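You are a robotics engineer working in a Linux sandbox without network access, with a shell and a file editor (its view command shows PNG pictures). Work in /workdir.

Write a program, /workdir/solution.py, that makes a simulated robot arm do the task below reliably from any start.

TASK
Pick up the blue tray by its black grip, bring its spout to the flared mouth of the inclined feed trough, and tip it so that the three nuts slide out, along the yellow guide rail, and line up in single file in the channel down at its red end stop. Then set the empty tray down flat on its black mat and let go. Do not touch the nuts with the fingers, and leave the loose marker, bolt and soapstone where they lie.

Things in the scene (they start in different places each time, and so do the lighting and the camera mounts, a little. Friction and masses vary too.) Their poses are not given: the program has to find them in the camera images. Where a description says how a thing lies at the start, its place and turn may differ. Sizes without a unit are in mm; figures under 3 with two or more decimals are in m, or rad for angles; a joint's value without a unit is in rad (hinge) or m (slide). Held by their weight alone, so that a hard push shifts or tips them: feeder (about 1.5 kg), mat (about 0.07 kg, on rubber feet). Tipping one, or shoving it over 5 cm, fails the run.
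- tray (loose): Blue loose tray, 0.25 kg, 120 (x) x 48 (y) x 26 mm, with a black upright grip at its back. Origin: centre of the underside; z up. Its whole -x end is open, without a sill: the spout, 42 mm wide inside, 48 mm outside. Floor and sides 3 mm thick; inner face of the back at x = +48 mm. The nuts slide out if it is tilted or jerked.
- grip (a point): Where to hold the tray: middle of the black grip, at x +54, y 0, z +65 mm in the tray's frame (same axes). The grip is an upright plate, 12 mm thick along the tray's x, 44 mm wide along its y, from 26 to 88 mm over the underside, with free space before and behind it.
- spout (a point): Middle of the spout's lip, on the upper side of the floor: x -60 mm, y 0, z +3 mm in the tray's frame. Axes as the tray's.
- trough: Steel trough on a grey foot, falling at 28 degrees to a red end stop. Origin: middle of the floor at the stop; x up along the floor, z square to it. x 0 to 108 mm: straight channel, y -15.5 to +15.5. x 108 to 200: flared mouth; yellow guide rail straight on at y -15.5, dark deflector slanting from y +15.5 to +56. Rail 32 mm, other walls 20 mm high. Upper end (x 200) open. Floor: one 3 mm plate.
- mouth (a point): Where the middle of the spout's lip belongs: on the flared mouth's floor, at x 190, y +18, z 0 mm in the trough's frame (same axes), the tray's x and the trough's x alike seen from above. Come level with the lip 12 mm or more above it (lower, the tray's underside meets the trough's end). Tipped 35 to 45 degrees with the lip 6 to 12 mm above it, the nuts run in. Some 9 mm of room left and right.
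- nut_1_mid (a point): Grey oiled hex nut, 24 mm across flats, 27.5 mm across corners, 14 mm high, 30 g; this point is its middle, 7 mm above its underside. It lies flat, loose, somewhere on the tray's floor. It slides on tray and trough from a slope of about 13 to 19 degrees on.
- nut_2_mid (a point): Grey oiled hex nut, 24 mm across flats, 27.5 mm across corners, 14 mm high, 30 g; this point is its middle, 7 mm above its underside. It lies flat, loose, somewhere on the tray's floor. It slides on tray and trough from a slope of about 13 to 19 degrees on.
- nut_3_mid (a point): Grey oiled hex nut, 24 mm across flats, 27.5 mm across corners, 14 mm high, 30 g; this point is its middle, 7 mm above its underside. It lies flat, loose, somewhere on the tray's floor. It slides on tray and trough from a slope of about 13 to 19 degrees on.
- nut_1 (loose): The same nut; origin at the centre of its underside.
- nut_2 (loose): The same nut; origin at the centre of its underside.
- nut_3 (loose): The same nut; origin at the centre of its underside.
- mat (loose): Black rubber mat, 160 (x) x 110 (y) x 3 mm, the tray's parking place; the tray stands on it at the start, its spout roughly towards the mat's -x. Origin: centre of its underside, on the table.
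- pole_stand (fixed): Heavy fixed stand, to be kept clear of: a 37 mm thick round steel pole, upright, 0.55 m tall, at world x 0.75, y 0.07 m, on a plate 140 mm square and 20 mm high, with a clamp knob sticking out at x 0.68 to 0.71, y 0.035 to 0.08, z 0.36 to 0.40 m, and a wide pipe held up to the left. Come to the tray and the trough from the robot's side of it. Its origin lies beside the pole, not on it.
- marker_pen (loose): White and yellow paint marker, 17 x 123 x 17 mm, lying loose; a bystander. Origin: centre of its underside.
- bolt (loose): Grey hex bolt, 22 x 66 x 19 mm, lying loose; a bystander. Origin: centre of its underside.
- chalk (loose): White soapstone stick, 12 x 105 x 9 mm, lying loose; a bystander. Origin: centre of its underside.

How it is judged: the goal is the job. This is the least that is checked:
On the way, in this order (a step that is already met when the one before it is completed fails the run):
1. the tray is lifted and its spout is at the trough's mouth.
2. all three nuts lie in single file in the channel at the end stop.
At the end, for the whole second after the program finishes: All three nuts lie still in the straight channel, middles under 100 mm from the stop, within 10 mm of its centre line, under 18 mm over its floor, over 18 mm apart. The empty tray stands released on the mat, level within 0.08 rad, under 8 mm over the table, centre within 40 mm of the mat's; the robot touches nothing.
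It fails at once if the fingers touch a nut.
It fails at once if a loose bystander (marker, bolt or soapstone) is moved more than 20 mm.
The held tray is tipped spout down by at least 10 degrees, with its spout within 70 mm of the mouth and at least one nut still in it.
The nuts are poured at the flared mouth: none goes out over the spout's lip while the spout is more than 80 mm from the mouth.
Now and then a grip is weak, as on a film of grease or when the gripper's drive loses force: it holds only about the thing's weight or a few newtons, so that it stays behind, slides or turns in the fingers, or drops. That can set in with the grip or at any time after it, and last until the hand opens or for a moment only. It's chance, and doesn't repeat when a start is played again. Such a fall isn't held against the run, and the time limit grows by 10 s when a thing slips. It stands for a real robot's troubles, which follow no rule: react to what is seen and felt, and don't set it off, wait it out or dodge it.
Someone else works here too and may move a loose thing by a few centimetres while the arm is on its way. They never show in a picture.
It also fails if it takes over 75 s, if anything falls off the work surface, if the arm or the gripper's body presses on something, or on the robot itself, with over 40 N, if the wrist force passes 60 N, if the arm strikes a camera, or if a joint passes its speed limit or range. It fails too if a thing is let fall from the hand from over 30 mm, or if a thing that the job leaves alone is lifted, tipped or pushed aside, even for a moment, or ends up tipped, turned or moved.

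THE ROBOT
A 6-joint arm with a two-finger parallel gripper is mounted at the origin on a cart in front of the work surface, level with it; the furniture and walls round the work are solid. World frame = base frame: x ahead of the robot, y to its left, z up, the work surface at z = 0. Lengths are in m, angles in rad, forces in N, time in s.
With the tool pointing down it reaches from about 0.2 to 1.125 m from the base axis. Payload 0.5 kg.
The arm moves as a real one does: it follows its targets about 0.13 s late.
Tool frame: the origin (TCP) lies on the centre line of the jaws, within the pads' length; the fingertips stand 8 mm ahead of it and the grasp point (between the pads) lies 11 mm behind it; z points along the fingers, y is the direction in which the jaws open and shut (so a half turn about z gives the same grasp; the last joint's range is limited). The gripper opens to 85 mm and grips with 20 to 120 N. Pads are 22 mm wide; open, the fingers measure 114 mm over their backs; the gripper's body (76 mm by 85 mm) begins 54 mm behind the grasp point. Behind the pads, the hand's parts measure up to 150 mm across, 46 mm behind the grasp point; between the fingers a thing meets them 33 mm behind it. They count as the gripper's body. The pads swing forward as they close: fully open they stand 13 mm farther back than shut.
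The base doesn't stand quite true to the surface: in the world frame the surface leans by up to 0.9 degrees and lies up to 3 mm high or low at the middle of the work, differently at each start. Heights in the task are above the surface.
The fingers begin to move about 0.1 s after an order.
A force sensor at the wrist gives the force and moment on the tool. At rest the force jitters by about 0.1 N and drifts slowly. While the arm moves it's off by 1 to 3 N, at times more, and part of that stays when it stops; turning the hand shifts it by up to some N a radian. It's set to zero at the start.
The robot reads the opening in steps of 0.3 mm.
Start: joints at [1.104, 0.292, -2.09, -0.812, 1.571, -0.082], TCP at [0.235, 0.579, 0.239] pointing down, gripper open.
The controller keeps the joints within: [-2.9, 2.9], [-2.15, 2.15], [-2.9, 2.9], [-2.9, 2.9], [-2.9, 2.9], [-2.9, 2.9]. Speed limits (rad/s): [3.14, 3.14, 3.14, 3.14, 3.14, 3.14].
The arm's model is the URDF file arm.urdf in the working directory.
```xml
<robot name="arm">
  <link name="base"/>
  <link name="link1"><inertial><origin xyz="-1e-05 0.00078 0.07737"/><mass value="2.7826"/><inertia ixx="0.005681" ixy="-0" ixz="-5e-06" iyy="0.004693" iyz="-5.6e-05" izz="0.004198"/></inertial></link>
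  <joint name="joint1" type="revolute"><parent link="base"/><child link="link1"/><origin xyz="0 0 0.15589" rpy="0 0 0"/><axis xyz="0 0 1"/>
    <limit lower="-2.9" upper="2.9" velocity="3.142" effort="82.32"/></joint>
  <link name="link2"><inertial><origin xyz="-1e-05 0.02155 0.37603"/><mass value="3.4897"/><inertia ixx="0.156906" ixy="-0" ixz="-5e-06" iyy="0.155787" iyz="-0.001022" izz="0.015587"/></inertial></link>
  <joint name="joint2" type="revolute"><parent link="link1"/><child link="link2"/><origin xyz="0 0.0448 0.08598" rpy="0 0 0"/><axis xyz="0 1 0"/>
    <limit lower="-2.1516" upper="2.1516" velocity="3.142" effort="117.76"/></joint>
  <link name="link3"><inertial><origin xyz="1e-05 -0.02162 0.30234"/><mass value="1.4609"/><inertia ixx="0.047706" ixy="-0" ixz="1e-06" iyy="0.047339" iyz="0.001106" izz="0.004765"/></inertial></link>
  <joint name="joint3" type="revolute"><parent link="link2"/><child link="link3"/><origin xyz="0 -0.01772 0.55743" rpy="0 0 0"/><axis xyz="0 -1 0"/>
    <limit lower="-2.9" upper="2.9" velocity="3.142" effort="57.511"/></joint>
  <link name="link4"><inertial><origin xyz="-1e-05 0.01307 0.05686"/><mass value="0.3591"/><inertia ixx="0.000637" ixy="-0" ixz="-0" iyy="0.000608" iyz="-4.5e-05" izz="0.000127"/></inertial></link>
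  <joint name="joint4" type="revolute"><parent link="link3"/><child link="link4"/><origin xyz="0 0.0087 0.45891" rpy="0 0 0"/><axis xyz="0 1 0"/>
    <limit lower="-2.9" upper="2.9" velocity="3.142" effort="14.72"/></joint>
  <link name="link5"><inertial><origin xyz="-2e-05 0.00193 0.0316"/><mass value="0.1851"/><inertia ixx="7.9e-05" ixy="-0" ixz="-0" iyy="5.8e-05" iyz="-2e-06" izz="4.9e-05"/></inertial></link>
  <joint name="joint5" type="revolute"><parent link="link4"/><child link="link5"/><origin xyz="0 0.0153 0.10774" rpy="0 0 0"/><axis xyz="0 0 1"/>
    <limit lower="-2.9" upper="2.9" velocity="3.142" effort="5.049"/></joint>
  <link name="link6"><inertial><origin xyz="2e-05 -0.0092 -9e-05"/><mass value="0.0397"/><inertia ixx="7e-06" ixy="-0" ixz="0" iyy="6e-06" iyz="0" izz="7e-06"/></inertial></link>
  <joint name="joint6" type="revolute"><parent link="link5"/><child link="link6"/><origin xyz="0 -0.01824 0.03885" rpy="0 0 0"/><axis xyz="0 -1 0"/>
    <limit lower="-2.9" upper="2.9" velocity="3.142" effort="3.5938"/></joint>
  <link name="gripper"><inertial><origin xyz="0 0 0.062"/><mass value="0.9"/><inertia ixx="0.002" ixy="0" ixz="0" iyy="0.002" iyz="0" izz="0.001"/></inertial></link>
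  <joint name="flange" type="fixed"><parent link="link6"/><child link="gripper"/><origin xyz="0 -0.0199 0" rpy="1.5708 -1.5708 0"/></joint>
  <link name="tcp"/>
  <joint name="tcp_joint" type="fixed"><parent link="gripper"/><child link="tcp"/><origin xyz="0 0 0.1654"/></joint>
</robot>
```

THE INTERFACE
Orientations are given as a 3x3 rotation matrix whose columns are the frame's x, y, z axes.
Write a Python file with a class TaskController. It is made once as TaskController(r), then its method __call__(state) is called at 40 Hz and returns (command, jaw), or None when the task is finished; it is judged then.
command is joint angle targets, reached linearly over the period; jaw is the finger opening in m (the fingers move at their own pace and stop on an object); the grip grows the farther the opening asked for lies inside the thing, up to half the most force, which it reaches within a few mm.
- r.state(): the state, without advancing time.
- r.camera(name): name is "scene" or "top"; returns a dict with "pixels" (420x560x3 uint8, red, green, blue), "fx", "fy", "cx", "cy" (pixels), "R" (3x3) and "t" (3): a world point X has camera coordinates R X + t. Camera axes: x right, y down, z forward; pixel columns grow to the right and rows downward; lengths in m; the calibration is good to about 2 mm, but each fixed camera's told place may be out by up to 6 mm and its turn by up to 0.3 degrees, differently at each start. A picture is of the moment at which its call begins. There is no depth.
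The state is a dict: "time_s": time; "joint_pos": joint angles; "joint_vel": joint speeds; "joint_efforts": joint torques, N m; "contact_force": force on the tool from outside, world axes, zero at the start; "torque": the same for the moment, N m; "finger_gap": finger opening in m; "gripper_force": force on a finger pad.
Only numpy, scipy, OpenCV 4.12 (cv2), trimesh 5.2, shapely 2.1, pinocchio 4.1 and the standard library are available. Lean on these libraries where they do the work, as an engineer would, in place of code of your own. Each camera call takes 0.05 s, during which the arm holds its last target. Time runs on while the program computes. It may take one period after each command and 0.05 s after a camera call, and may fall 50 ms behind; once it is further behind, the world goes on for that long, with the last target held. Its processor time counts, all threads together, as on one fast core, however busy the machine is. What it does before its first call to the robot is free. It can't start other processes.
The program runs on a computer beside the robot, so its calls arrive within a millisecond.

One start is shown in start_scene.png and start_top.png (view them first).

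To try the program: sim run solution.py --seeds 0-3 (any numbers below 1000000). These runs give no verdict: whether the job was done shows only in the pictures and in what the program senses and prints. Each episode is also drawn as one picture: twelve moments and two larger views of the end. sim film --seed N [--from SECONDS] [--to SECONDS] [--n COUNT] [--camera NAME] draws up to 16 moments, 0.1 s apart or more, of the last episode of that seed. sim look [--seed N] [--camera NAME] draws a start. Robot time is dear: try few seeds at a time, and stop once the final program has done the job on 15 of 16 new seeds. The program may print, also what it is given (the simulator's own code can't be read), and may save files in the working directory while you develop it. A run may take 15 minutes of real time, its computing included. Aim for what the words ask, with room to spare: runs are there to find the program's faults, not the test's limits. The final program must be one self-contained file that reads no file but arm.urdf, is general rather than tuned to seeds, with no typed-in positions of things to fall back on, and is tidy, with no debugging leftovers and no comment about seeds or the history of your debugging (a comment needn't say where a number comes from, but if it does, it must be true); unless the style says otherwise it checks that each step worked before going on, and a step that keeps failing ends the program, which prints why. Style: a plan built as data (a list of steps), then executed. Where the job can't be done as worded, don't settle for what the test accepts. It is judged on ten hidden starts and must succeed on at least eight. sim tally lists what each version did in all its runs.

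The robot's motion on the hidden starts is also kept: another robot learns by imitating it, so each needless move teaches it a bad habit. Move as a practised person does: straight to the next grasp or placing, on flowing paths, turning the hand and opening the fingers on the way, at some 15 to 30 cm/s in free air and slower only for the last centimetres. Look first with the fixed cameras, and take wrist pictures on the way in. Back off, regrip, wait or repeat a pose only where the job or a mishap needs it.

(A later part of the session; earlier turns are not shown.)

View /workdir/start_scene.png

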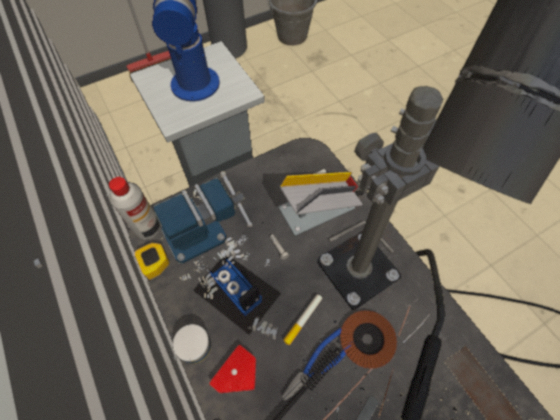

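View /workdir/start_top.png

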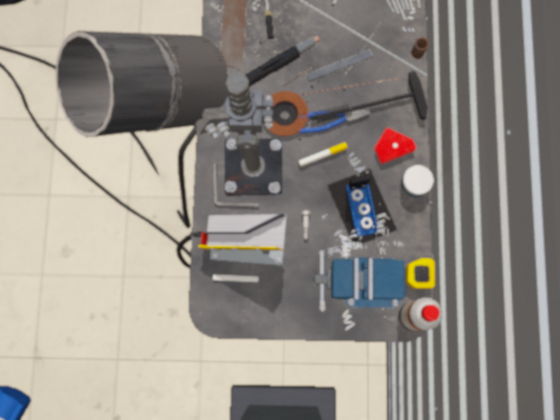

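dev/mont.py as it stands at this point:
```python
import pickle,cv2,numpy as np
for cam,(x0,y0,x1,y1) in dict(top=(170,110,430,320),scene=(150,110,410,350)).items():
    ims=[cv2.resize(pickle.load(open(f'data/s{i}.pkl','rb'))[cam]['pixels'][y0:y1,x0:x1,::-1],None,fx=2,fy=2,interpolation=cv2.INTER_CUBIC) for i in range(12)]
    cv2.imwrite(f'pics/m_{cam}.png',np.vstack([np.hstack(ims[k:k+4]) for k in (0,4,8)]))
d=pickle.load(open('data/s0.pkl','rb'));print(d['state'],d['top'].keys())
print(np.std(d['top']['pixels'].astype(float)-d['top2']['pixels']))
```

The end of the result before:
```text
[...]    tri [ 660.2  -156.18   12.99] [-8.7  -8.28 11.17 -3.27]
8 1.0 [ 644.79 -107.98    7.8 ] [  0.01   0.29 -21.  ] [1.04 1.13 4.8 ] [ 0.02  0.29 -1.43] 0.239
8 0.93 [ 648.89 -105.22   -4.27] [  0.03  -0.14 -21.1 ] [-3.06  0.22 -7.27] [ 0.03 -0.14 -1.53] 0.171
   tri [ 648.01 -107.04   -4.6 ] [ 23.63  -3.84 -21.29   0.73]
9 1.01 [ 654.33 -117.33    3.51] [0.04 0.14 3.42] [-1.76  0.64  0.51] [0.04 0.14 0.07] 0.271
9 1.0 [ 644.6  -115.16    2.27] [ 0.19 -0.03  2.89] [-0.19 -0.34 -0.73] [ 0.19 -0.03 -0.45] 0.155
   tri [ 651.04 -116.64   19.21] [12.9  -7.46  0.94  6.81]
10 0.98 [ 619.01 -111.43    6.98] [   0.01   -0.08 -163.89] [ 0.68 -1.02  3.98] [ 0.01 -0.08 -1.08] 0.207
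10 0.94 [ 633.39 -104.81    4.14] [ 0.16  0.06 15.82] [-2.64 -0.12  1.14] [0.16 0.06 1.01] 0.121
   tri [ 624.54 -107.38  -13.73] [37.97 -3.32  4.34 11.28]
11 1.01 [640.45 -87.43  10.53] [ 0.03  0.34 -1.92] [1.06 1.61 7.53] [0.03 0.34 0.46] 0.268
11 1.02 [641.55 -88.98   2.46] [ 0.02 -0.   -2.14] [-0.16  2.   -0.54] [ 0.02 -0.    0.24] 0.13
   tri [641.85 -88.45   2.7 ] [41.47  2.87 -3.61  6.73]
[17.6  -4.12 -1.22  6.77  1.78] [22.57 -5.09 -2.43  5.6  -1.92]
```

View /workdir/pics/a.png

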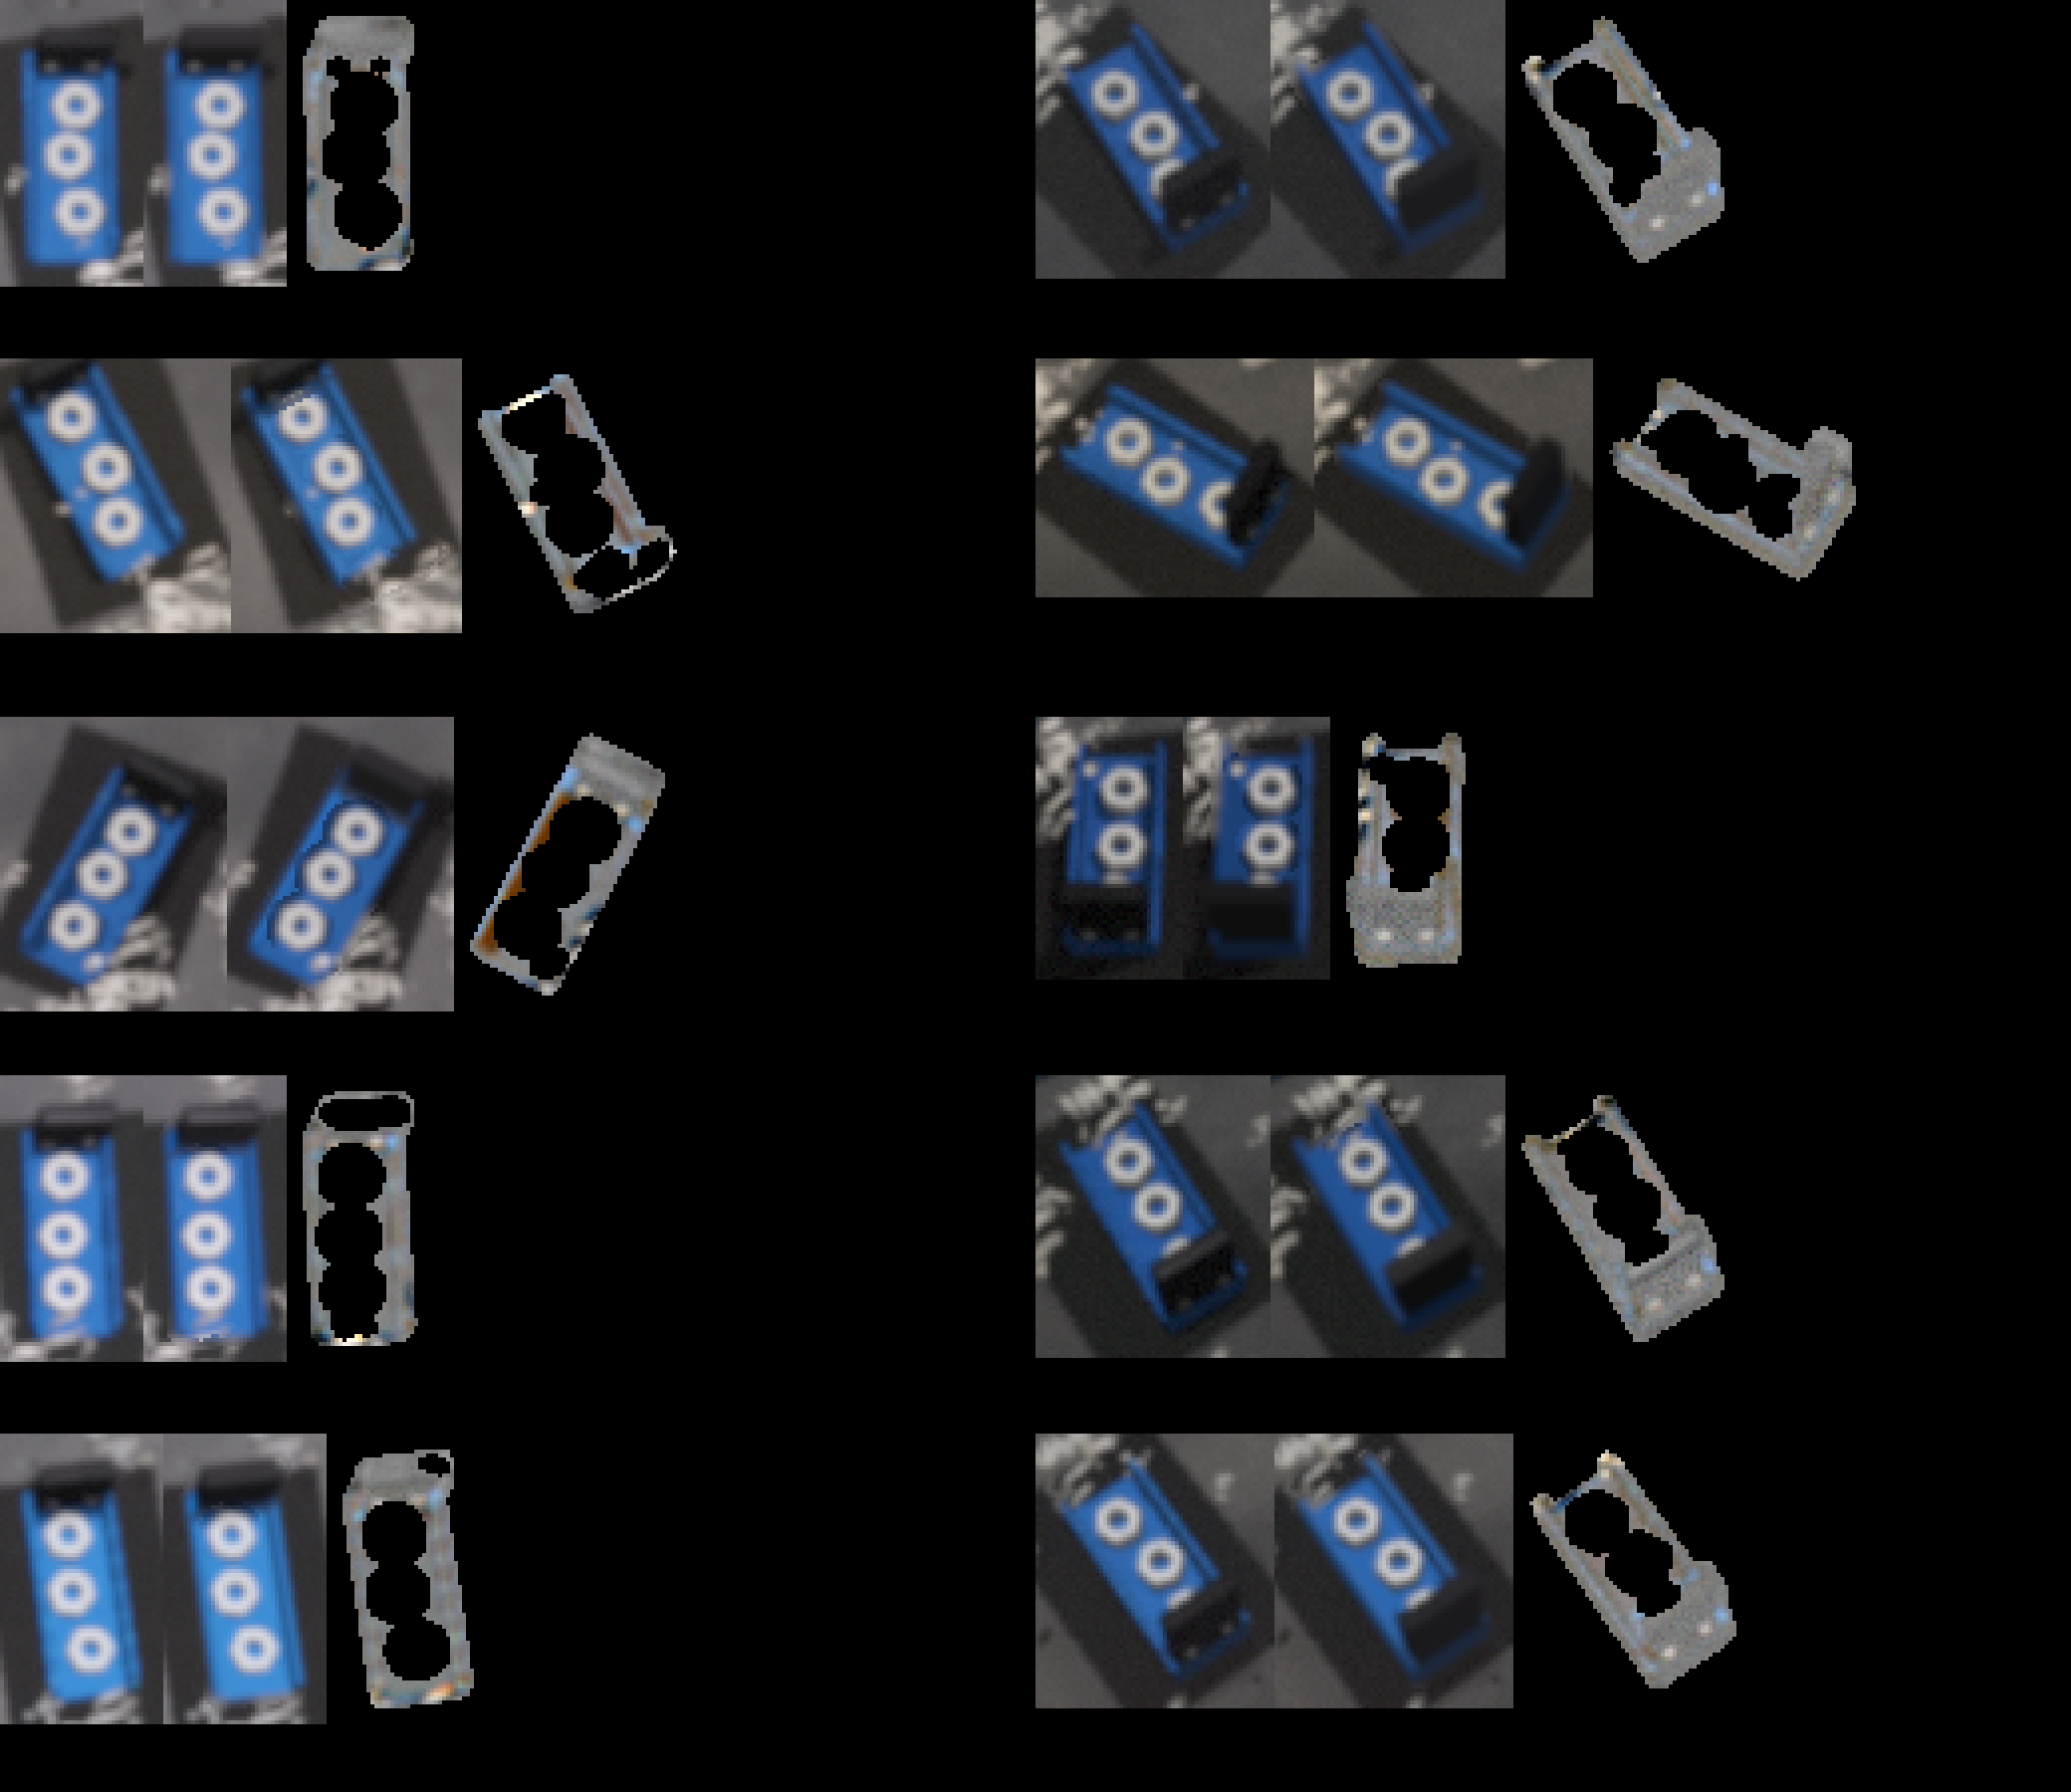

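```bash
cd /workdir; cat > solution.py <<'E'
"""Pour three nuts from a tray into an inclined feed trough, then park the tray on its mat.

Things are found by fitting rendered models to the two fixed cameras' pictures. One Kalman
filter holds the things' poses together with the errors of the cameras and of the table, so a
look at the held tray beside the trough cancels the cameras' errors where it matters.
"""
from collections import deque, namedtuple

import cv2
import numpy as np
import pinocchio as pin

cv2.setNumThreads(1)

MM = 1e-3
DEG = np.pi / 180
PERIOD = 0.025
CAMERAS = ("top", "scene")


# ---------------------------------------------------------------- geometry

def pose(xyz=(0, 0, 0), yaw=0.0, pitch=0.0, roll=0.0):
    return pin.SE3(pin.rpy.rpyToMatrix(roll, pitch, yaw), np.array(xyz, float))


def up(height):
    return pose((0, 0, height))


def heading(frame):
    return np.arctan2(frame.rotation[1, 0], frame.rotation[0, 0])


def wrap(angle):
    return (angle + np.pi) % (2 * np.pi) - np.pi


def apply(frame, points):
    return np.asarray(points) @ frame.rotation.T + frame.translation


def prism(outline, z0, z1):
    low, high = ([(x, y, z) for x, y in outline] for z in (z0, z1))
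    return [high, low[::-1]] + [[low[i - 1], low[i], high[i], high[i - 1]] for i in range(4)]


def box(x0, x1, y0, y1, z0, z1):
    return prism([(x0, y0), (x1, y0), (x1, y1), (x0, y1)], z0, z1)


class Shape:
    """Painted faces, given in mm in drawing order; `marks` are the paints it is found by."""

    def __init__(self, parts, marks, frame=pose()):
        self.quads = apply(frame, MM * np.array([q for _, quads in parts for q in quads]))
        self.marks = marks
        self.marked = np.float32([[paint == m for m in marks] for paint, quads in parts for _ in quads])
        self.normals = np.cross(self.quads[:, 1] - self.quads[:, 0], self.quads[:, 2] - self.quads[:, 1])
        self.centre = (self.quads.min((0, 1)) + self.quads.max((0, 1))) / 2


GRIP = pose((54 * MM, 0, 65 * MM))
SPOUT = pose((-60 * MM, 0, 3 * MM))
MAT_THICKNESS = 3 * MM
SLOPE = 28 * DEG
MOUTH_HEIGHT = 119 * MM     # over the table
# The trough is tracked by a level frame at its mouth; this is its own frame as seen from there.
CHANNEL = pose(pitch=-SLOPE) * pose((-190 * MM, -18 * MM, 0))

SHAPES = {
    "tray": Shape([("blue", box(-60, 48, -24, 24, 0, 3)), ("blue", box(-60, 48, -24, -21, 0, 26)),
                   ("blue", box(-60, 48, 21, 24, 0, 26)), ("blue", box(48, 60, -24, 24, 0, 26)),
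                   ("black", box(48, 60, -22, 22, 26, 88))], ("blue",)),
    "mouth": Shape([("steel", box(-3, 200, -19.5, 59, -3, 0)), ("red", box(-3, 0, -15.5, 18.5, -3, 20)),
                    ("yellow", box(0, 200, -19.5, -15.5, 0, 32)), ("black", box(0, 108, 15.5, 18.5, 0, 20)),
                    ("black", prism([(108, 15.5), (200, 56), (198.8, 58.8), (106.8, 18.3)], 0, 20))],
                   ("yellow", "red"), CHANNEL),
    "mat": Shape([("black", box(-80, 80, -55, 55, 0, 3))], ("black",)),
}


# ---------------------------------------------------------------- arm

class Arm:
    """Kinematics of the hand frame: origin at the grasp point, x along the jaws, z up the fingers."""

    HAND = pin.SE3(np.array([[0., 1, 0], [1, 0, 0], [0, 0, -1]]), np.array([0, 0, -11 * MM]))
    LIMITS = np.array([2.9, 2.15, 2.9, 2.9, 2.9, 2.9]) - 0.03

    def __init__(self):
        self.model = pin.buildModelFromUrdf("arm.urdf")
        tcp = self.model.frames[self.model.getFrameId("tcp")]
        self.frame = self.model.addFrame(
            pin.Frame("hand", tcp.parentJoint, tcp.placement * self.HAND, pin.FrameType.OP_FRAME))
        self.data = self.model.createData()

    def hand(self, q):
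        pin.framesForwardKinematics(self.model, self.data, q)
        return self.data.oMf[self.frame].copy()

    def joints(self, goal, q):
        for _ in range(4):
            error = pin.log6(self.hand(q).actInv(goal)).vector
            J = pin.computeFrameJacobian(self.model, self.data, q, self.frame, pin.LOCAL)
            q = q + np.linalg.solve(J.T @ J + 1e-5 * np.eye(6), J.T @ error)
        return np.clip(q, -self.LIMITS, self.LIMITS)

    def capsules(self, q):
        """(end, end, radius) of the parts that can hide things from a camera."""
        hand = self.hand(q)
        at = [self.data.oMi[j].translation.copy() for j in range(1, 7)]
        links = [(a, b, r) for a, b, r in zip(at, at[1:], (0.07, 0.065, 0.055, 0.045, 0.045))]
        parts = [((0, 0, 0.17), (0, 0, 0.09), 0.046), ((-0.035, 0, 0.05), (0.035, 0, 0.05), 0.028)]
        return links + [(*apply(hand, [a, b]), r) for a, b, r in parts]


Leg = namedtuple("Leg", "goal speed turn", defaults=(1.0,))


class Glide:
    """A lead point runs along straight legs; the hand follows its moving average.

    That rounds the corners and bounds the acceleration. A leg's goal is a function, so a new
    sighting bends the motion that is under way.
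    """

    WINDOW = np.sin(np.linspace(0, np.pi, 24)[1:-1]) / np.sin(np.linspace(0, np.pi, 24)).sum()

    def __init__(self, hand, time):
        self.time = time
        self.trail = deque([np.zeros(6)])
        self.halt(hand)

    def coordinates(self, hand):
        point = np.r_[hand.translation, pin.rpy.matrixToRpy(hand.rotation)]
        point[5] = self.trail[-1][5] + wrap(point[5] - self.trail[-1][5])
        return point

    def halt(self, hand):
        self.legs = deque()
        self.trail = deque([self.coordinates(hand)] * len(self.WINDOW), len(self.WINDOW))

    def lead(self):
        point = self.trail[-1]
        return pose(point[:3], *point[:2:-1])

    def resting(self):
        return not self.legs and np.ptp(self.trail, axis=0).max() < 1e-4

    def advance(self, time):
        while self.time < time - PERIOD / 2:
            self.time += PERIOD
            point, left = self.trail[-1], PERIOD
            while self.legs and left > 0:
                leg = self.legs[0]
                way = self.coordinates(leg.goal()) - point
                needs = max(np.linalg.norm(way[:3]) / leg.speed, np.linalg.norm(way[3:]) / leg.turn, 1e-9)
                point = point + way * min(1, left / needs)
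                if needs <= left:
                    self.legs.popleft()
                left -= needs
            self.trail.append(point)
        point = self.WINDOW @ np.array(self.trail)
        return pose(point[:3], *point[:2:-1])


# ---------------------------------------------------------------- vision
# The slow functions are generators that pause often, so that they can run while the arm moves.

def disc(size):
    return cv2.getStructuringElement(cv2.MORPH_ELLIPSE, (size, size))


class View:
    """One picture. Poses handled here are in the camera's frame."""

    LINEAR = np.float32(255 * (np.arange(256) / 255) ** 2.2)
    FINE = 4        # drawn sub-pixels per pixel
    BLUR = 0.9      # of the optics, in pixels
    NOISE = 14      # grey levels of misfit from which a pixel counts as an outlier

    def __init__(self, name, shot, hand, capsules):
        self.name, self.hand = name, hand
        self.rgb = np.ascontiguousarray(shot["pixels"], np.uint8)
        self.focal = np.array([shot["fx"], shot["fy"]])
        self.principal = np.array([shot["cx"], shot["cy"]])
        self.told = pin.SE3(np.array(shot["R"], float), np.array(shot["t"], float)).inverse()
        self.hsv = cv2.cvtColor(self.rgb, cv2.COLOR_RGB2HSV)
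        self.free = np.ones(self.rgb.shape[:2], np.uint8)
        for a, b, radius in capsules:
            for point in apply(self.told.inverse(), np.linspace(a, b, 2 + int(2 * np.linalg.norm(a - b) / radius))):
                if point[2] > 0.1:
                    cv2.circle(self.free, np.int32(self.pixel(point).round()).tolist(),
                               int(radius * self.focal[0] / point[2] + 1), 0, -1)
        self.painted = {}

    def pixel(self, points):
        return points[..., :2] / points[..., 2:] * self.focal + self.principal

    def ray(self, pixels):
        flat = (pixels - self.principal) / self.focal
        return np.concatenate([flat, np.ones_like(flat[..., :1])], -1)

    def on_plane(self, pixels, height):
        """World points at a height that lie behind the pixels."""
        rays = self.ray(pixels) @ self.told.rotation.T
        return self.told.translation + rays * (height - self.told.translation[2]) / rays[..., 2:]

    def paint(self, colour):
        """Mask of the pixels of a colour. The tray's blue includes the nuts lying in it."""
        if colour not in self.painted:
            within = lambda low, high: cv2.inRange(self.hsv, low, high) & self.free
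            if colour == "blue":
                mask = within((103, 155, 35), (118, 255, 255))
                mask |= cv2.morphologyEx(mask, cv2.MORPH_CLOSE, disc(17)) & within((0, 0, 70), (180, 255, 255))
            elif colour == "yellow":
                mask = within((17, 110, 60), (35, 255, 255))
            elif colour == "red":
                mask = within((0, 140, 60), (6, 255, 255)) | within((172, 140, 60), (180, 255, 255))
            self.painted[colour] = mask
        return self.painted[colour]

    def blobs(self, colour, least):
        count, labels, stats, _ = cv2.connectedComponentsWithStats(self.paint(colour))
        return [np.argwhere(labels == k)[:, ::-1] for k in range(1, count) if stats[k, cv2.CC_STAT_AREA] >= least]

    def render(self, shape, frame):
        """Share of each pixel taken by the background and by each face turned to the camera."""
        quads = apply(frame, shape.quads)
        faces = np.flatnonzero((shape.normals @ frame.rotation.T * quads[:, 0]).sum(1) < 0)
        corners = self.pixel(quads[faces])
        size = np.array(self.free.shape[::-1])
        low = np.clip(corners.min((0, 1)) - 5, 0, size - 8).astype(int)
        high = np.clip(corners.max((0, 1)) + 7, low + 8, size).astype(int)
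        (w, h), n, fine = high - low, len(faces) + 1, self.FINE
        labels = np.zeros((h * fine, w * fine), np.uint8)
        for k, quad in enumerate(np.int32((((corners - low + 0.5) * fine - 0.5) * 16).round())):
            cv2.fillConvexPoly(labels, quad, k + 1, shift=4)
        bins = (np.arange(h * fine)[:, None] // fine * w + np.arange(w * fine) // fine) * n + labels
        cover = np.float32(np.bincount(bins.ravel(), minlength=h * w * n)).reshape(h, w, n) / fine ** 2
        return cv2.GaussianBlur(cover, (0, 0), self.BLUR), faces, np.s_[low[1]:high[1], low[0]:high[0]]

    def match(self, shape, frame, reach):
        """Slide the shape over the picture by up to `reach` pixels: (score up to about 1, best pose)."""
        cover, faces, (rows, cols) = self.render(shape, frame)
        model = cover[..., 1:] @ shape.marked[faces]
        model -= model.mean((0, 1))
        seen = np.dstack([np.pad(self.paint(m), reach)[rows.start:rows.stop + 2 * reach,
                                                       cols.start:cols.stop + 2 * reach] for m in shape.marks])
        scores = cv2.matchTemplate(np.float32(seen), model, cv2.TM_CCORR) / ((model ** 2).sum() + 1e-6)
        _, score, _, at = cv2.minMaxLoc(scores)
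        shift = (np.array(at) - reach) / self.focal * apply(frame, shape.centre)[2]
        return score, pose((*shift, 0)) * frame

    def misfit(self, shape, frame):
        """Normal equations, in the shape's twist, of the misfit between picture and rendering."""
        cover, faces, window = self.render(shape, frame)
        rgb, free = self.rgb[window], self.free[window]
        image = self.LINEAR[rgb]
        outside = np.float32(cover[..., 0] > 0.97) * free
        behind = (cv2.GaussianBlur(image * outside[..., None], (0, 0), 1.5)
                  / (cv2.GaussianBlur(outside, (0, 0), 1.5)[..., None] + 1e-9))
        use = (cover[..., 0] < 0.98) & (free > 0)
        if shape is SHAPES["tray"]:
            inside = cover[..., 1:] @ shape.marked[faces, 0] > 0.7
            nuts = inside & (rgb[..., 0] > 0.6 * rgb[..., 2]) & (rgb[..., 0] > 70)
            use &= cv2.dilate(np.uint8(nuts), disc(5)) == 0
        if use.sum() < 30:
            return np.zeros((6, 6)), np.zeros(6)
        share, behind = cover[use][:, 1:], behind[use]
        own = image[use] - cover[use][:, :1] * behind
        gain = (2.2 * (np.maximum(rgb[use].max(1), 50) / 255) ** 1.2 * self.NOISE) ** -2 / 3
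        weight = gain
        for _ in range(3):      # each face takes the colour that fits it best
            weighted = share.T * weight
            colours = np.linalg.solve(weighted @ share + 1e-4 * np.eye(len(faces)),
                                      weighted @ own + 1e-4 * np.median(image[use], 0)).clip(0, 255)
            residual = own - share @ colours
            weight = gain / (1 + gain * (residual ** 2).sum(1))
        drawn = cover[..., 1:] @ colours
        rays = self.ray(np.argwhere(use)[:, ::-1] + (window[1].start, window[0].start))
        quads, normals = apply(frame, shape.quads[faces]), shape.normals[faces] @ frame.rotation.T
        depth = np.clip((normals * quads[:, 0]).sum(1) / np.minimum(rays @ normals.T, -1e-12),
                        quads[..., 2].min(1), quads[..., 2].max(1))
        depth = (depth * share).sum(1, keepdims=True) / share.sum(1, keepdims=True)
        points = apply(frame.inverse(), rays * depth)
        J = 0
        for k in range(2):
            slope = np.gradient(drawn, axis=1 - k)[use] + np.gradient(cover[..., 0], axis=1 - k)[use][:, None] * behind
            flow = (frame.rotation[k] - rays[:, k:k + 1] * frame.rotation[2]) * self.focal[k] / depth
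            J = J - slope[:, :, None] * np.c_[flow, np.cross(points, flow)][:, None]
        weighted = (J * weight[:, None, None]).reshape(-1, 6).T
        return weighted @ J.reshape(-1, 6), weighted @ residual.ravel()

    def align(self, shape, frame, tilt):
        """Refine a pose that is within a pixel or two: (pose, information on its twist)."""
        sight = frame.actInv(np.zeros(3)) - shape.centre
        along = np.outer(sight, sight) / (sight @ sight)
        prior = np.diag([(4 * MM) ** -2] * 3 + [tilt ** -2] * 2 + [0.1 ** -2])
        prior[:3, :3] += along / (1 * MM) ** 2
        twist = np.zeros(6)
        for k in range(9):
            info, pull = self.misfit(shape, frame * pin.exp6(twist))
            twist += 1.3 * np.linalg.solve(info + prior, pull - prior @ twist)
            if k % 3 == 2:
                yield
        floor = np.zeros((6, 6))    # what the model's own faults leave uncertain
        floor[:3, :3] = (0.5 * MM) ** 2 * np.eye(3) + (40 * MM) ** 2 * along
        floor[3:, 3:] = (2 * DEG) ** 2 * (np.eye(3) - along) + (0.3 * DEG) ** 2 * along
        lever = pose(shape.centre).action
        return frame * pin.exp6(twist), np.linalg.solve(np.eye(6) + info @ lever @ floor @ lever.T, info)


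class World:
    """Error-state Kalman filter over the poses of the cameras, the table and the things on it."""

    NAMES = CAMERAS + ("table", "mouth", "mat", "tray")
    CAMERA = [3.5 * MM] * 3 + [0.15 * DEG] * 3
    TABLE = [1e-5, 1e-5, 2 * MM, 0.45 * DEG, 0.45 * DEG, 1e-5]
    STANDING = [0.03, 0.03, 0.5 * MM, 0.2 * DEG, 0.2 * DEG, 0.3]

    def __init__(self, views, middle):
        self.frames, self.held = {}, False
        self.cov = np.eye(6 * len(self.NAMES))
        for view in views:
            self.reset(view.name, view.told, self.CAMERA)
        self.reset("table", pose((*middle[:2], 0)), self.TABLE)

    def span(self, name):
        start = 6 * self.NAMES.index(name)
        return slice(start, start + 6)

    def reset(self, name, frame, spread):
        span = self.span(name)
        self.frames[name] = frame
        self.cov[span], self.cov[:, span] = 0, 0
        self.cov[span, span] = np.diag(np.square(spread))

    def loosen(self, name, spread):
        self.cov[self.span(name), self.span(name)] += np.diag(np.square(spread))

    def stand(self, name, place, yaw, height):
        """Start a thing afresh, upright at a height over the table."""
        x, y, _ = self.frames["table"].actInv(place)
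        self.reset(name, pose((x, y, height), yaw), self.STANDING)

    def where(self, name, hand=None):
        return (hand if name == "tray" and self.held else self.frames["table"]) * self.frames[name]

    def expected(self, name, view):
        return self.frames[view.name].actInv(self.where(name, view.hand))

    def take(self, hand):
        """The jaws have shut: they centre and square the grip; its other offsets carry over."""
        span, free = self.span("tray"), np.array([0, 1, 1, 1, 0, 0])
        F = np.eye(len(self.cov))
        F[span, self.span("table")] = self.frames["tray"].actionInverse
        F[span] = GRIP.action @ (free[:, None] * (GRIP.actionInverse @ F[span]))
        self.cov = F @ self.cov @ F.T
        play = np.diag(np.square([0.5 * MM, 1 * MM, 0.5 * MM, 0.5 * DEG, 0.7 * DEG, 0.5 * DEG]))
        self.cov[span, span] += GRIP.action @ play @ GRIP.action.T
        grip = hand.actInv(self.where("tray") * GRIP)
        square = pose(yaw=np.pi * round(heading(grip) / np.pi))
        self.frames["tray"] = square * pin.exp6(free * pin.log6(square.actInv(grip)).vector) * GRIP.inverse()
        self.held = True

    def leave(self, hand):
        tray = self.where("tray", hand)
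        self.held = False
        self.stand("tray", tray.translation, heading(tray), MAT_THICKNESS)

    def fuse(self, name, sightings):
        """Take in (view, pose, information) triples of one thing."""
        total, pull = np.linalg.inv(self.cov), 0
        for view, seen, info in sightings:
            expected = self.expected(name, view)
            J = np.zeros((6, len(self.cov)))
            J[:, self.span(name)] = np.eye(6)
            J[:, self.span(view.name)] = -expected.actionInverse
            if not (name == "tray" and self.held):
                J[:, self.span("table")] = self.frames[name].actionInverse
            total = total + J.T @ info @ J
            pull = pull + J.T @ info @ pin.log6(expected.actInv(seen)).vector
        self.cov = np.linalg.inv(total)
        change = self.cov @ pull
        for other in self.frames:
            self.frames[other] = self.frames[other] * pin.exp6(change[self.span(other)])

    def sight(self, name, views, reach, turns=(0.0,), tilt=0.3 * DEG):
        """Look for a thing near where it is expected."""
        shape, found = SHAPES[name], []
        for view in views:
            tries = []
            for k, turn in enumerate(turns):
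                tries.append(view.match(shape, self.expected(name, view) * pose(yaw=turn), reach))
                if k % 3 == 2:
                    yield
            score, frame = max(tries, key=lambda found: found[0])
            if score > 0.3:
                found.append((view, *(yield from view.align(shape, frame, tilt))))
        return found


class Mishap(Exception):
    """A step did not work."""


def spot_tray(views):
    """Place and heading of the blue blob that is most like the tray in all views together."""
    best = (0.55 * len(views), None, None)
    for blob in views[0].blobs("blue", 200):
        points = views[0].on_plane(blob, 15 * MM)
        place = points.mean(0) * (1, 1, 0) + (0, 0, MAT_THICKNESS)
        axis = np.linalg.eigh(np.cov(points[:, :2].T))[1][:, 1]
        for yaw in np.arctan2(axis[1], axis[0]) + np.add.outer((0, np.pi), np.linspace(-0.3, 0.3, 7)).ravel():
            score = sum(view.match(SHAPES["tray"], view.told.actInv(pose(place, yaw)), 12)[0] for view in views)
            if score > best[0]:
                best = score, place, yaw
    if best[1] is None:
        raise Mishap("no upright tray is in sight")
    return best[1:]


def spot_trough(view):
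    """Rough pose of the mouth, from the yellow rail with the red stop at its end."""
    best = (0.4, None)
    stop_at, rail_at = apply(CHANNEL, MM * np.array([(0, 0, 10), (100, -15.5, 16)]))
    reds = view.blobs("red", 8)
    for rail in view.blobs("yellow", 100):
        for red in reds:
            if np.linalg.norm(rail - red.mean(0), axis=1).min() > 12:
                continue
            stop = view.on_plane(red.mean(0), MOUTH_HEIGHT + stop_at[2])
            way = view.on_plane(rail.mean(0), MOUTH_HEIGHT + rail_at[2]) - stop
            yaw = np.arctan2(way[1], way[0]) - np.arctan2(*(rail_at - stop_at)[1::-1])
            for turn in np.linspace(-0.12, 0.12, 5):
                guess = view.told.actInv(pose(stop, yaw + turn) * pose(-stop_at))
                best = max(best, view.match(SHAPES["mouth"], guess, 8), key=lambda found: found[0])
    if best[1] is None:
        raise Mishap("the trough is not in sight")
    return view.told * best[1]


# ---------------------------------------------------------------- the job

OPEN, SHUT = 56 * MM, 0.0


class TaskController:
    def __init__(self, r):
        self.robot, self.arm = r, Arm()
        self.state = r.state()
        self.command = np.array(self.state["joint_pos"], float)
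        self.jaw = self.state["finger_gap"]
        self.glide = Glide(self.hand(), self.state["time_s"])
        self.flip = pose()
        self.job = self.execute()

    def __call__(self, state):
        self.state = state
        if next(self.job, "done") == "done":
            return None
        goal = self.glide.advance(self.robot.state()["time_s"] + PERIOD)
        step = self.arm.joints(goal, self.command) - self.command
        self.command = self.command + step / max(1, np.abs(step).max() / (2.4 * PERIOD))
        return self.command.copy(), self.jaw

    def execute(self):
        for step in (self.survey, self.reach, self.grip, self.carry, self.pour, self.park, self.release):
            print(step.__name__, round(self.state["time_s"], 2))
            yield from step()

    def hand(self):
        return self.arm.hand(np.array(self.state["joint_pos"], float))

    def shoot(self, name):
        q = np.array(self.robot.state()["joint_pos"], float)
        return View(name, self.robot.camera(name), self.arm.hand(q), self.arm.capsules(q))

    def look(self, names=CAMERAS):
        views = []
        for name in names:
            views.append(self.shoot(name))
            yield
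            yield
        return views

    def wait(self, seconds):
        end = self.state["time_s"] + seconds
        while self.state["time_s"] < end:
            yield

    def until(self, done):
        while not done():
            yield

    def survey(self):
        views = [self.shoot(name) for name in CAMERAS]
        place, yaw = spot_tray(views)
        mouth = spot_trough(views[1])
        self.world = world = World(views, (place + mouth.translation) / 2)
        world.stand("tray", place, yaw, MAT_THICKNESS)
        world.stand("mouth", mouth.translation, heading(mouth), MOUTH_HEIGHT)
        for name in ("tray", "mouth"):
            world.fuse(name, (yield from world.sight(name, views, 12)))
        self.home = world.where("tray")

    def at_grip(self, height=0.0):
        grip = self.world.where("tray") * GRIP
        return grip * up(height) * self.flip

    def holding(self, spout):
        return spout * (self.world.frames["tray"] * SPOUT).inverse()

    def at_mouth(self, back, height, tip=0.0):
        return self.holding(self.world.where("mouth") * pose((back, 0, height), pitch=-tip))

    def reach(self):
        hand = self.hand()
        grip = self.at_grip()
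        if abs(wrap(heading(grip) - heading(hand))) > np.pi / 2:
            self.flip = pose(yaw=np.pi)
        grip = self.at_grip()
        via = pose((hand.translation + grip.translation) / 2 * (0.9, 1, 0) + (0, 0, 0.24),
                   heading(hand) + wrap(heading(grip) - heading(hand)) * 0.6)
        self.glide.legs += [Leg(lambda: via, 0.3), Leg(lambda: self.at_grip(0.14) , 0.28), Leg(lambda: self.at_grip(0.03), 0.15),
                            Leg(self.at_grip, 0.07)]
        self.jaw = OPEN
        while not self.glide.resting():
            yield from self.wait(0.25)
            if self.glide.legs and len(self.glide.legs) < 4:
                yield from self.look()

    def grip(self):
        self.jaw = SHUT
        yield from self.wait(0.9)
        self.world.take(self.hand())

    def carry(self):
        world = self.world
        start = self.hand()
        self.glide.legs += [Leg(lambda: up(0.03) * start, 0.1), Leg(lambda: up(0.15) * start, 0.18),
                            Leg(lambda: self.at_mouth(0.04, 0.048), 0.16, 1.0)]
        yield from self.until(self.glide.resting)
        views = yield from self.look()
        world.fuse("tray", (yield from world.sight("tray", views, 6, tilt=1 * DEG)))
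        self.glide.legs += [Leg(lambda: self.at_mouth(0, 0.016), 0.08)]
        yield from self.until(self.glide.resting)
        views = yield from self.look()
        world.fuse("tray", (yield from world.sight("tray", views, 6, tilt=1 * DEG)))

    def pour(self):
        self.glide.legs += [Leg(lambda tip=tip: self.at_mouth(0, np.interp(tip, (0, 20), (0.016, 0.009)), tip * DEG), 0.15, 0.4)
                            for tip in range(4, 41, 4)]
        yield from self.until(self.glide.resting)
        yield from self.wait(0.5)
        yield from self.look()

    def park(self):
        down = lambda h: self.holding(up(h) * self.home * SPOUT)
        self.glide.legs += [Leg(lambda: self.at_mouth(0.025, 0.04, 20 * DEG), 0.15), Leg(lambda: self.at_mouth(0.05, 0.05), 0.2),
                            Leg(lambda: down(0.15), 0.22, 1.4), Leg(lambda: down(0.012), 0.2), Leg(lambda: down(-0.001), 0.025)]
        yield from self.until(lambda: len(self.glide.legs) < 3)
        yield from self.look()
        yield from self.until(self.glide.resting)
        yield from self.wait(0.2)

    def release(self):
        self.jaw = OPEN
        yield from self.wait(0.5)
        hand = self.hand()
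        self.glide.legs += [Leg(lambda: up(0.09) * hand, 0.2)]
        yield from self.until(self.glide.resting)
        yield from self.look()
E
cat > dev/hook.py <<'E'


import pickle as _p, time as _t, hashlib as _h
_Base = TaskController
class _R:
    def __init__(s, r): s.r=r; s.shots=[]
    def state(s): return s.r.state()
    def camera(s, n):
        st=s.r.state(); c=s.r.camera(n); s.shots.append((n,st,c)); return c
_fuse=World.fuse; _fl=[]
def _f(s,name,sg):
    b={k:v.homogeneous.copy() for k,v in s.frames.items()}
    inn=[(v.name,pin.log6(s.expected(name,v).actInv(T)).vector) for v,T,i in sg]
    r=_fuse(s,name,sg); _fl.append((_cur[0],name,s.held,inn,b,{k:v.homogeneous.copy() for k,v in s.frames.items()},np.sqrt(np.diag(s.cov)))); return r
World.fuse=_f
_cur=[0]
class TaskController(_Base):
    def __init__(s, r):
        s.log=[]; s.rr=_R(r); _fl.clear(); super().__init__(s.rr)
    def __call__(s, st):
        t=_t.process_time(); _cur[0]=st['time_s']
        try: o=super().__call__(st)
        except Exception:
            import traceback; print(traceback.format_exc()); o=None
        s.log.append((st,o,_t.process_time()-t))
        if o is None:
            h=_h.md5(np.asarray(s.rr.shots[0][2]['t']).tobytes()).hexdigest()[:6]
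            _p.dump(dict(log=s.log,shots=s.rr.shots,fuse=_fl),open(f'data/run_{h}.pkl','wb')); print('log',h)
        return o
E
cat > dev/go.sh <<'E'
cd /workdir; cat solution.py dev/hook.py > dev/logged.py; sim run dev/logged.py --seeds $1
E
cat > dev/off.py <<'E'
import sys,pickle,time; sys.path.insert(0,'.')
from solution import *
np.set_printoptions(precision=2,suppress=True,linewidth=200)
class R:
    def __init__(s,d): s.d=d
    def state(s): return s.d['state']
    def camera(s,n): return s.d[n]
for i in range(12):
    d=pickle.load(open(f'data/s{i}.pkl','rb')); c=TaskController(R(d)); t=time.process_time(); n=len(list(c.survey()))
    w=c.world; print(i,round(time.process_time()-t,2),n,[(w.where(k).translation*1e3,round(heading(w.where(k))/DEG,1)) for k in('tray','mouth')], w.frames['table'].translation[2:]*1e3,pin.log3(w.frames['table'].rotation)/DEG)
print(c.hand(),heading(c.hand())/DEG)
E
OMP_NUM_THREADS=1 python3 dev/off.py
```

```text
0 0.28 12 [(array([ 640.  , -127.28,    3.28]), np.float64(0.5)), (array([450.4 , -27.01, 120.36]), np.float64(-94.1))] [0.82] [ 0.28  0.13 -0.  ]
1 0.24 12 [(array([ 647.73, -106.04,    2.14]), np.float64(25.6)), (array([539.28,   6.29, 118.75]), np.float64(-79.6))] [-0.52] [ 0.15  0.12 -0.  ]
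2 0.21 12 [(array([ 625.17, -146.19,    3.4 ]), np.float64(-30.5)), (array([433.92,  13.77, 118.6 ]), np.float64(-92.7))] [-0.] [ 0.15 -0.32 -0.  ]
3 0.22 12 [(array([ 644.78, -175.39,    3.25]), np.float64(1.6)), (array([514.51, -32.91, 117.38]), np.float64(-93.8))] [-0.67] [-0.16 -0.49 -0.  ]
4 0.21 12 [(array([ 650.96, -153.16,    2.27]), np.float64(5.7)), (array([507.92, -37.  , 120.  ]), np.float64(-93.3))] [0.17] [0.35 0.29 0.  ]
5 0.2 12 [(array([ 660.07, -159.92,    2.33]), np.float64(43.2)), (array([442.47,   9.26, 119.52]), np.float64(-91.7))] [-0.11] [ 0.58 -0.15 -0.  ]
6 0.2 12 [(array([ 655.5 , -189.25,    2.48]), np.float64(11.4)), (array([494.29, -47.42, 119.7 ]), np.float64(-87.6))] [0.13] [ 0.1   0.27 -0.  ]
7 0.21 12 [(array([ 658.57, -155.99,    3.43]), np.float64(26.9)), (array([526.79, -20.25, 118.87]), np.float64(-90.4))] [0.13] [ 0.17 -0.35 -0.  ]
8 0.26 12 [(array([ 647.74, -106.41,    2.85]), np.float64(-21.0)), (array([509.85, -49.72, 117.77]), np.float64(-80.6))] [-0.69] [-0.07 -0.3   0.  ]
9 0.24 12 [(array([ 648.79, -116.22,    3.35]), np.float64(3.4)), (array([559.45,   3.88, 119.56]), np.float64(-81.2))] [0.45] [-0.04  0.16 -0.  ]
10 0.22 12 [(array([ 634.03, -106.36,    3.17]), np.float64(16.1)), (array([485.  ,  35.88, 119.33]), np.float64(-77.8))] [0.23] [ 0.24 -0.14 -0.  ]
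11 0.23 12 [(array([640.84, -88.34,   3.41]), np.float64(-2.1)), (array([490.6 ,  35.98, 117.69]), np.float64(-85.1))] [-0.45] [-0.26 -0.32  0.  ]
  R =
     0.92687      0.37538   0.00111968
   -0.375382     0.926868   0.00220285
-0.000210892  -0.00246206     0.999997
  p = 0.234269 0.578654  0.24919
 -22.047920343540692
```

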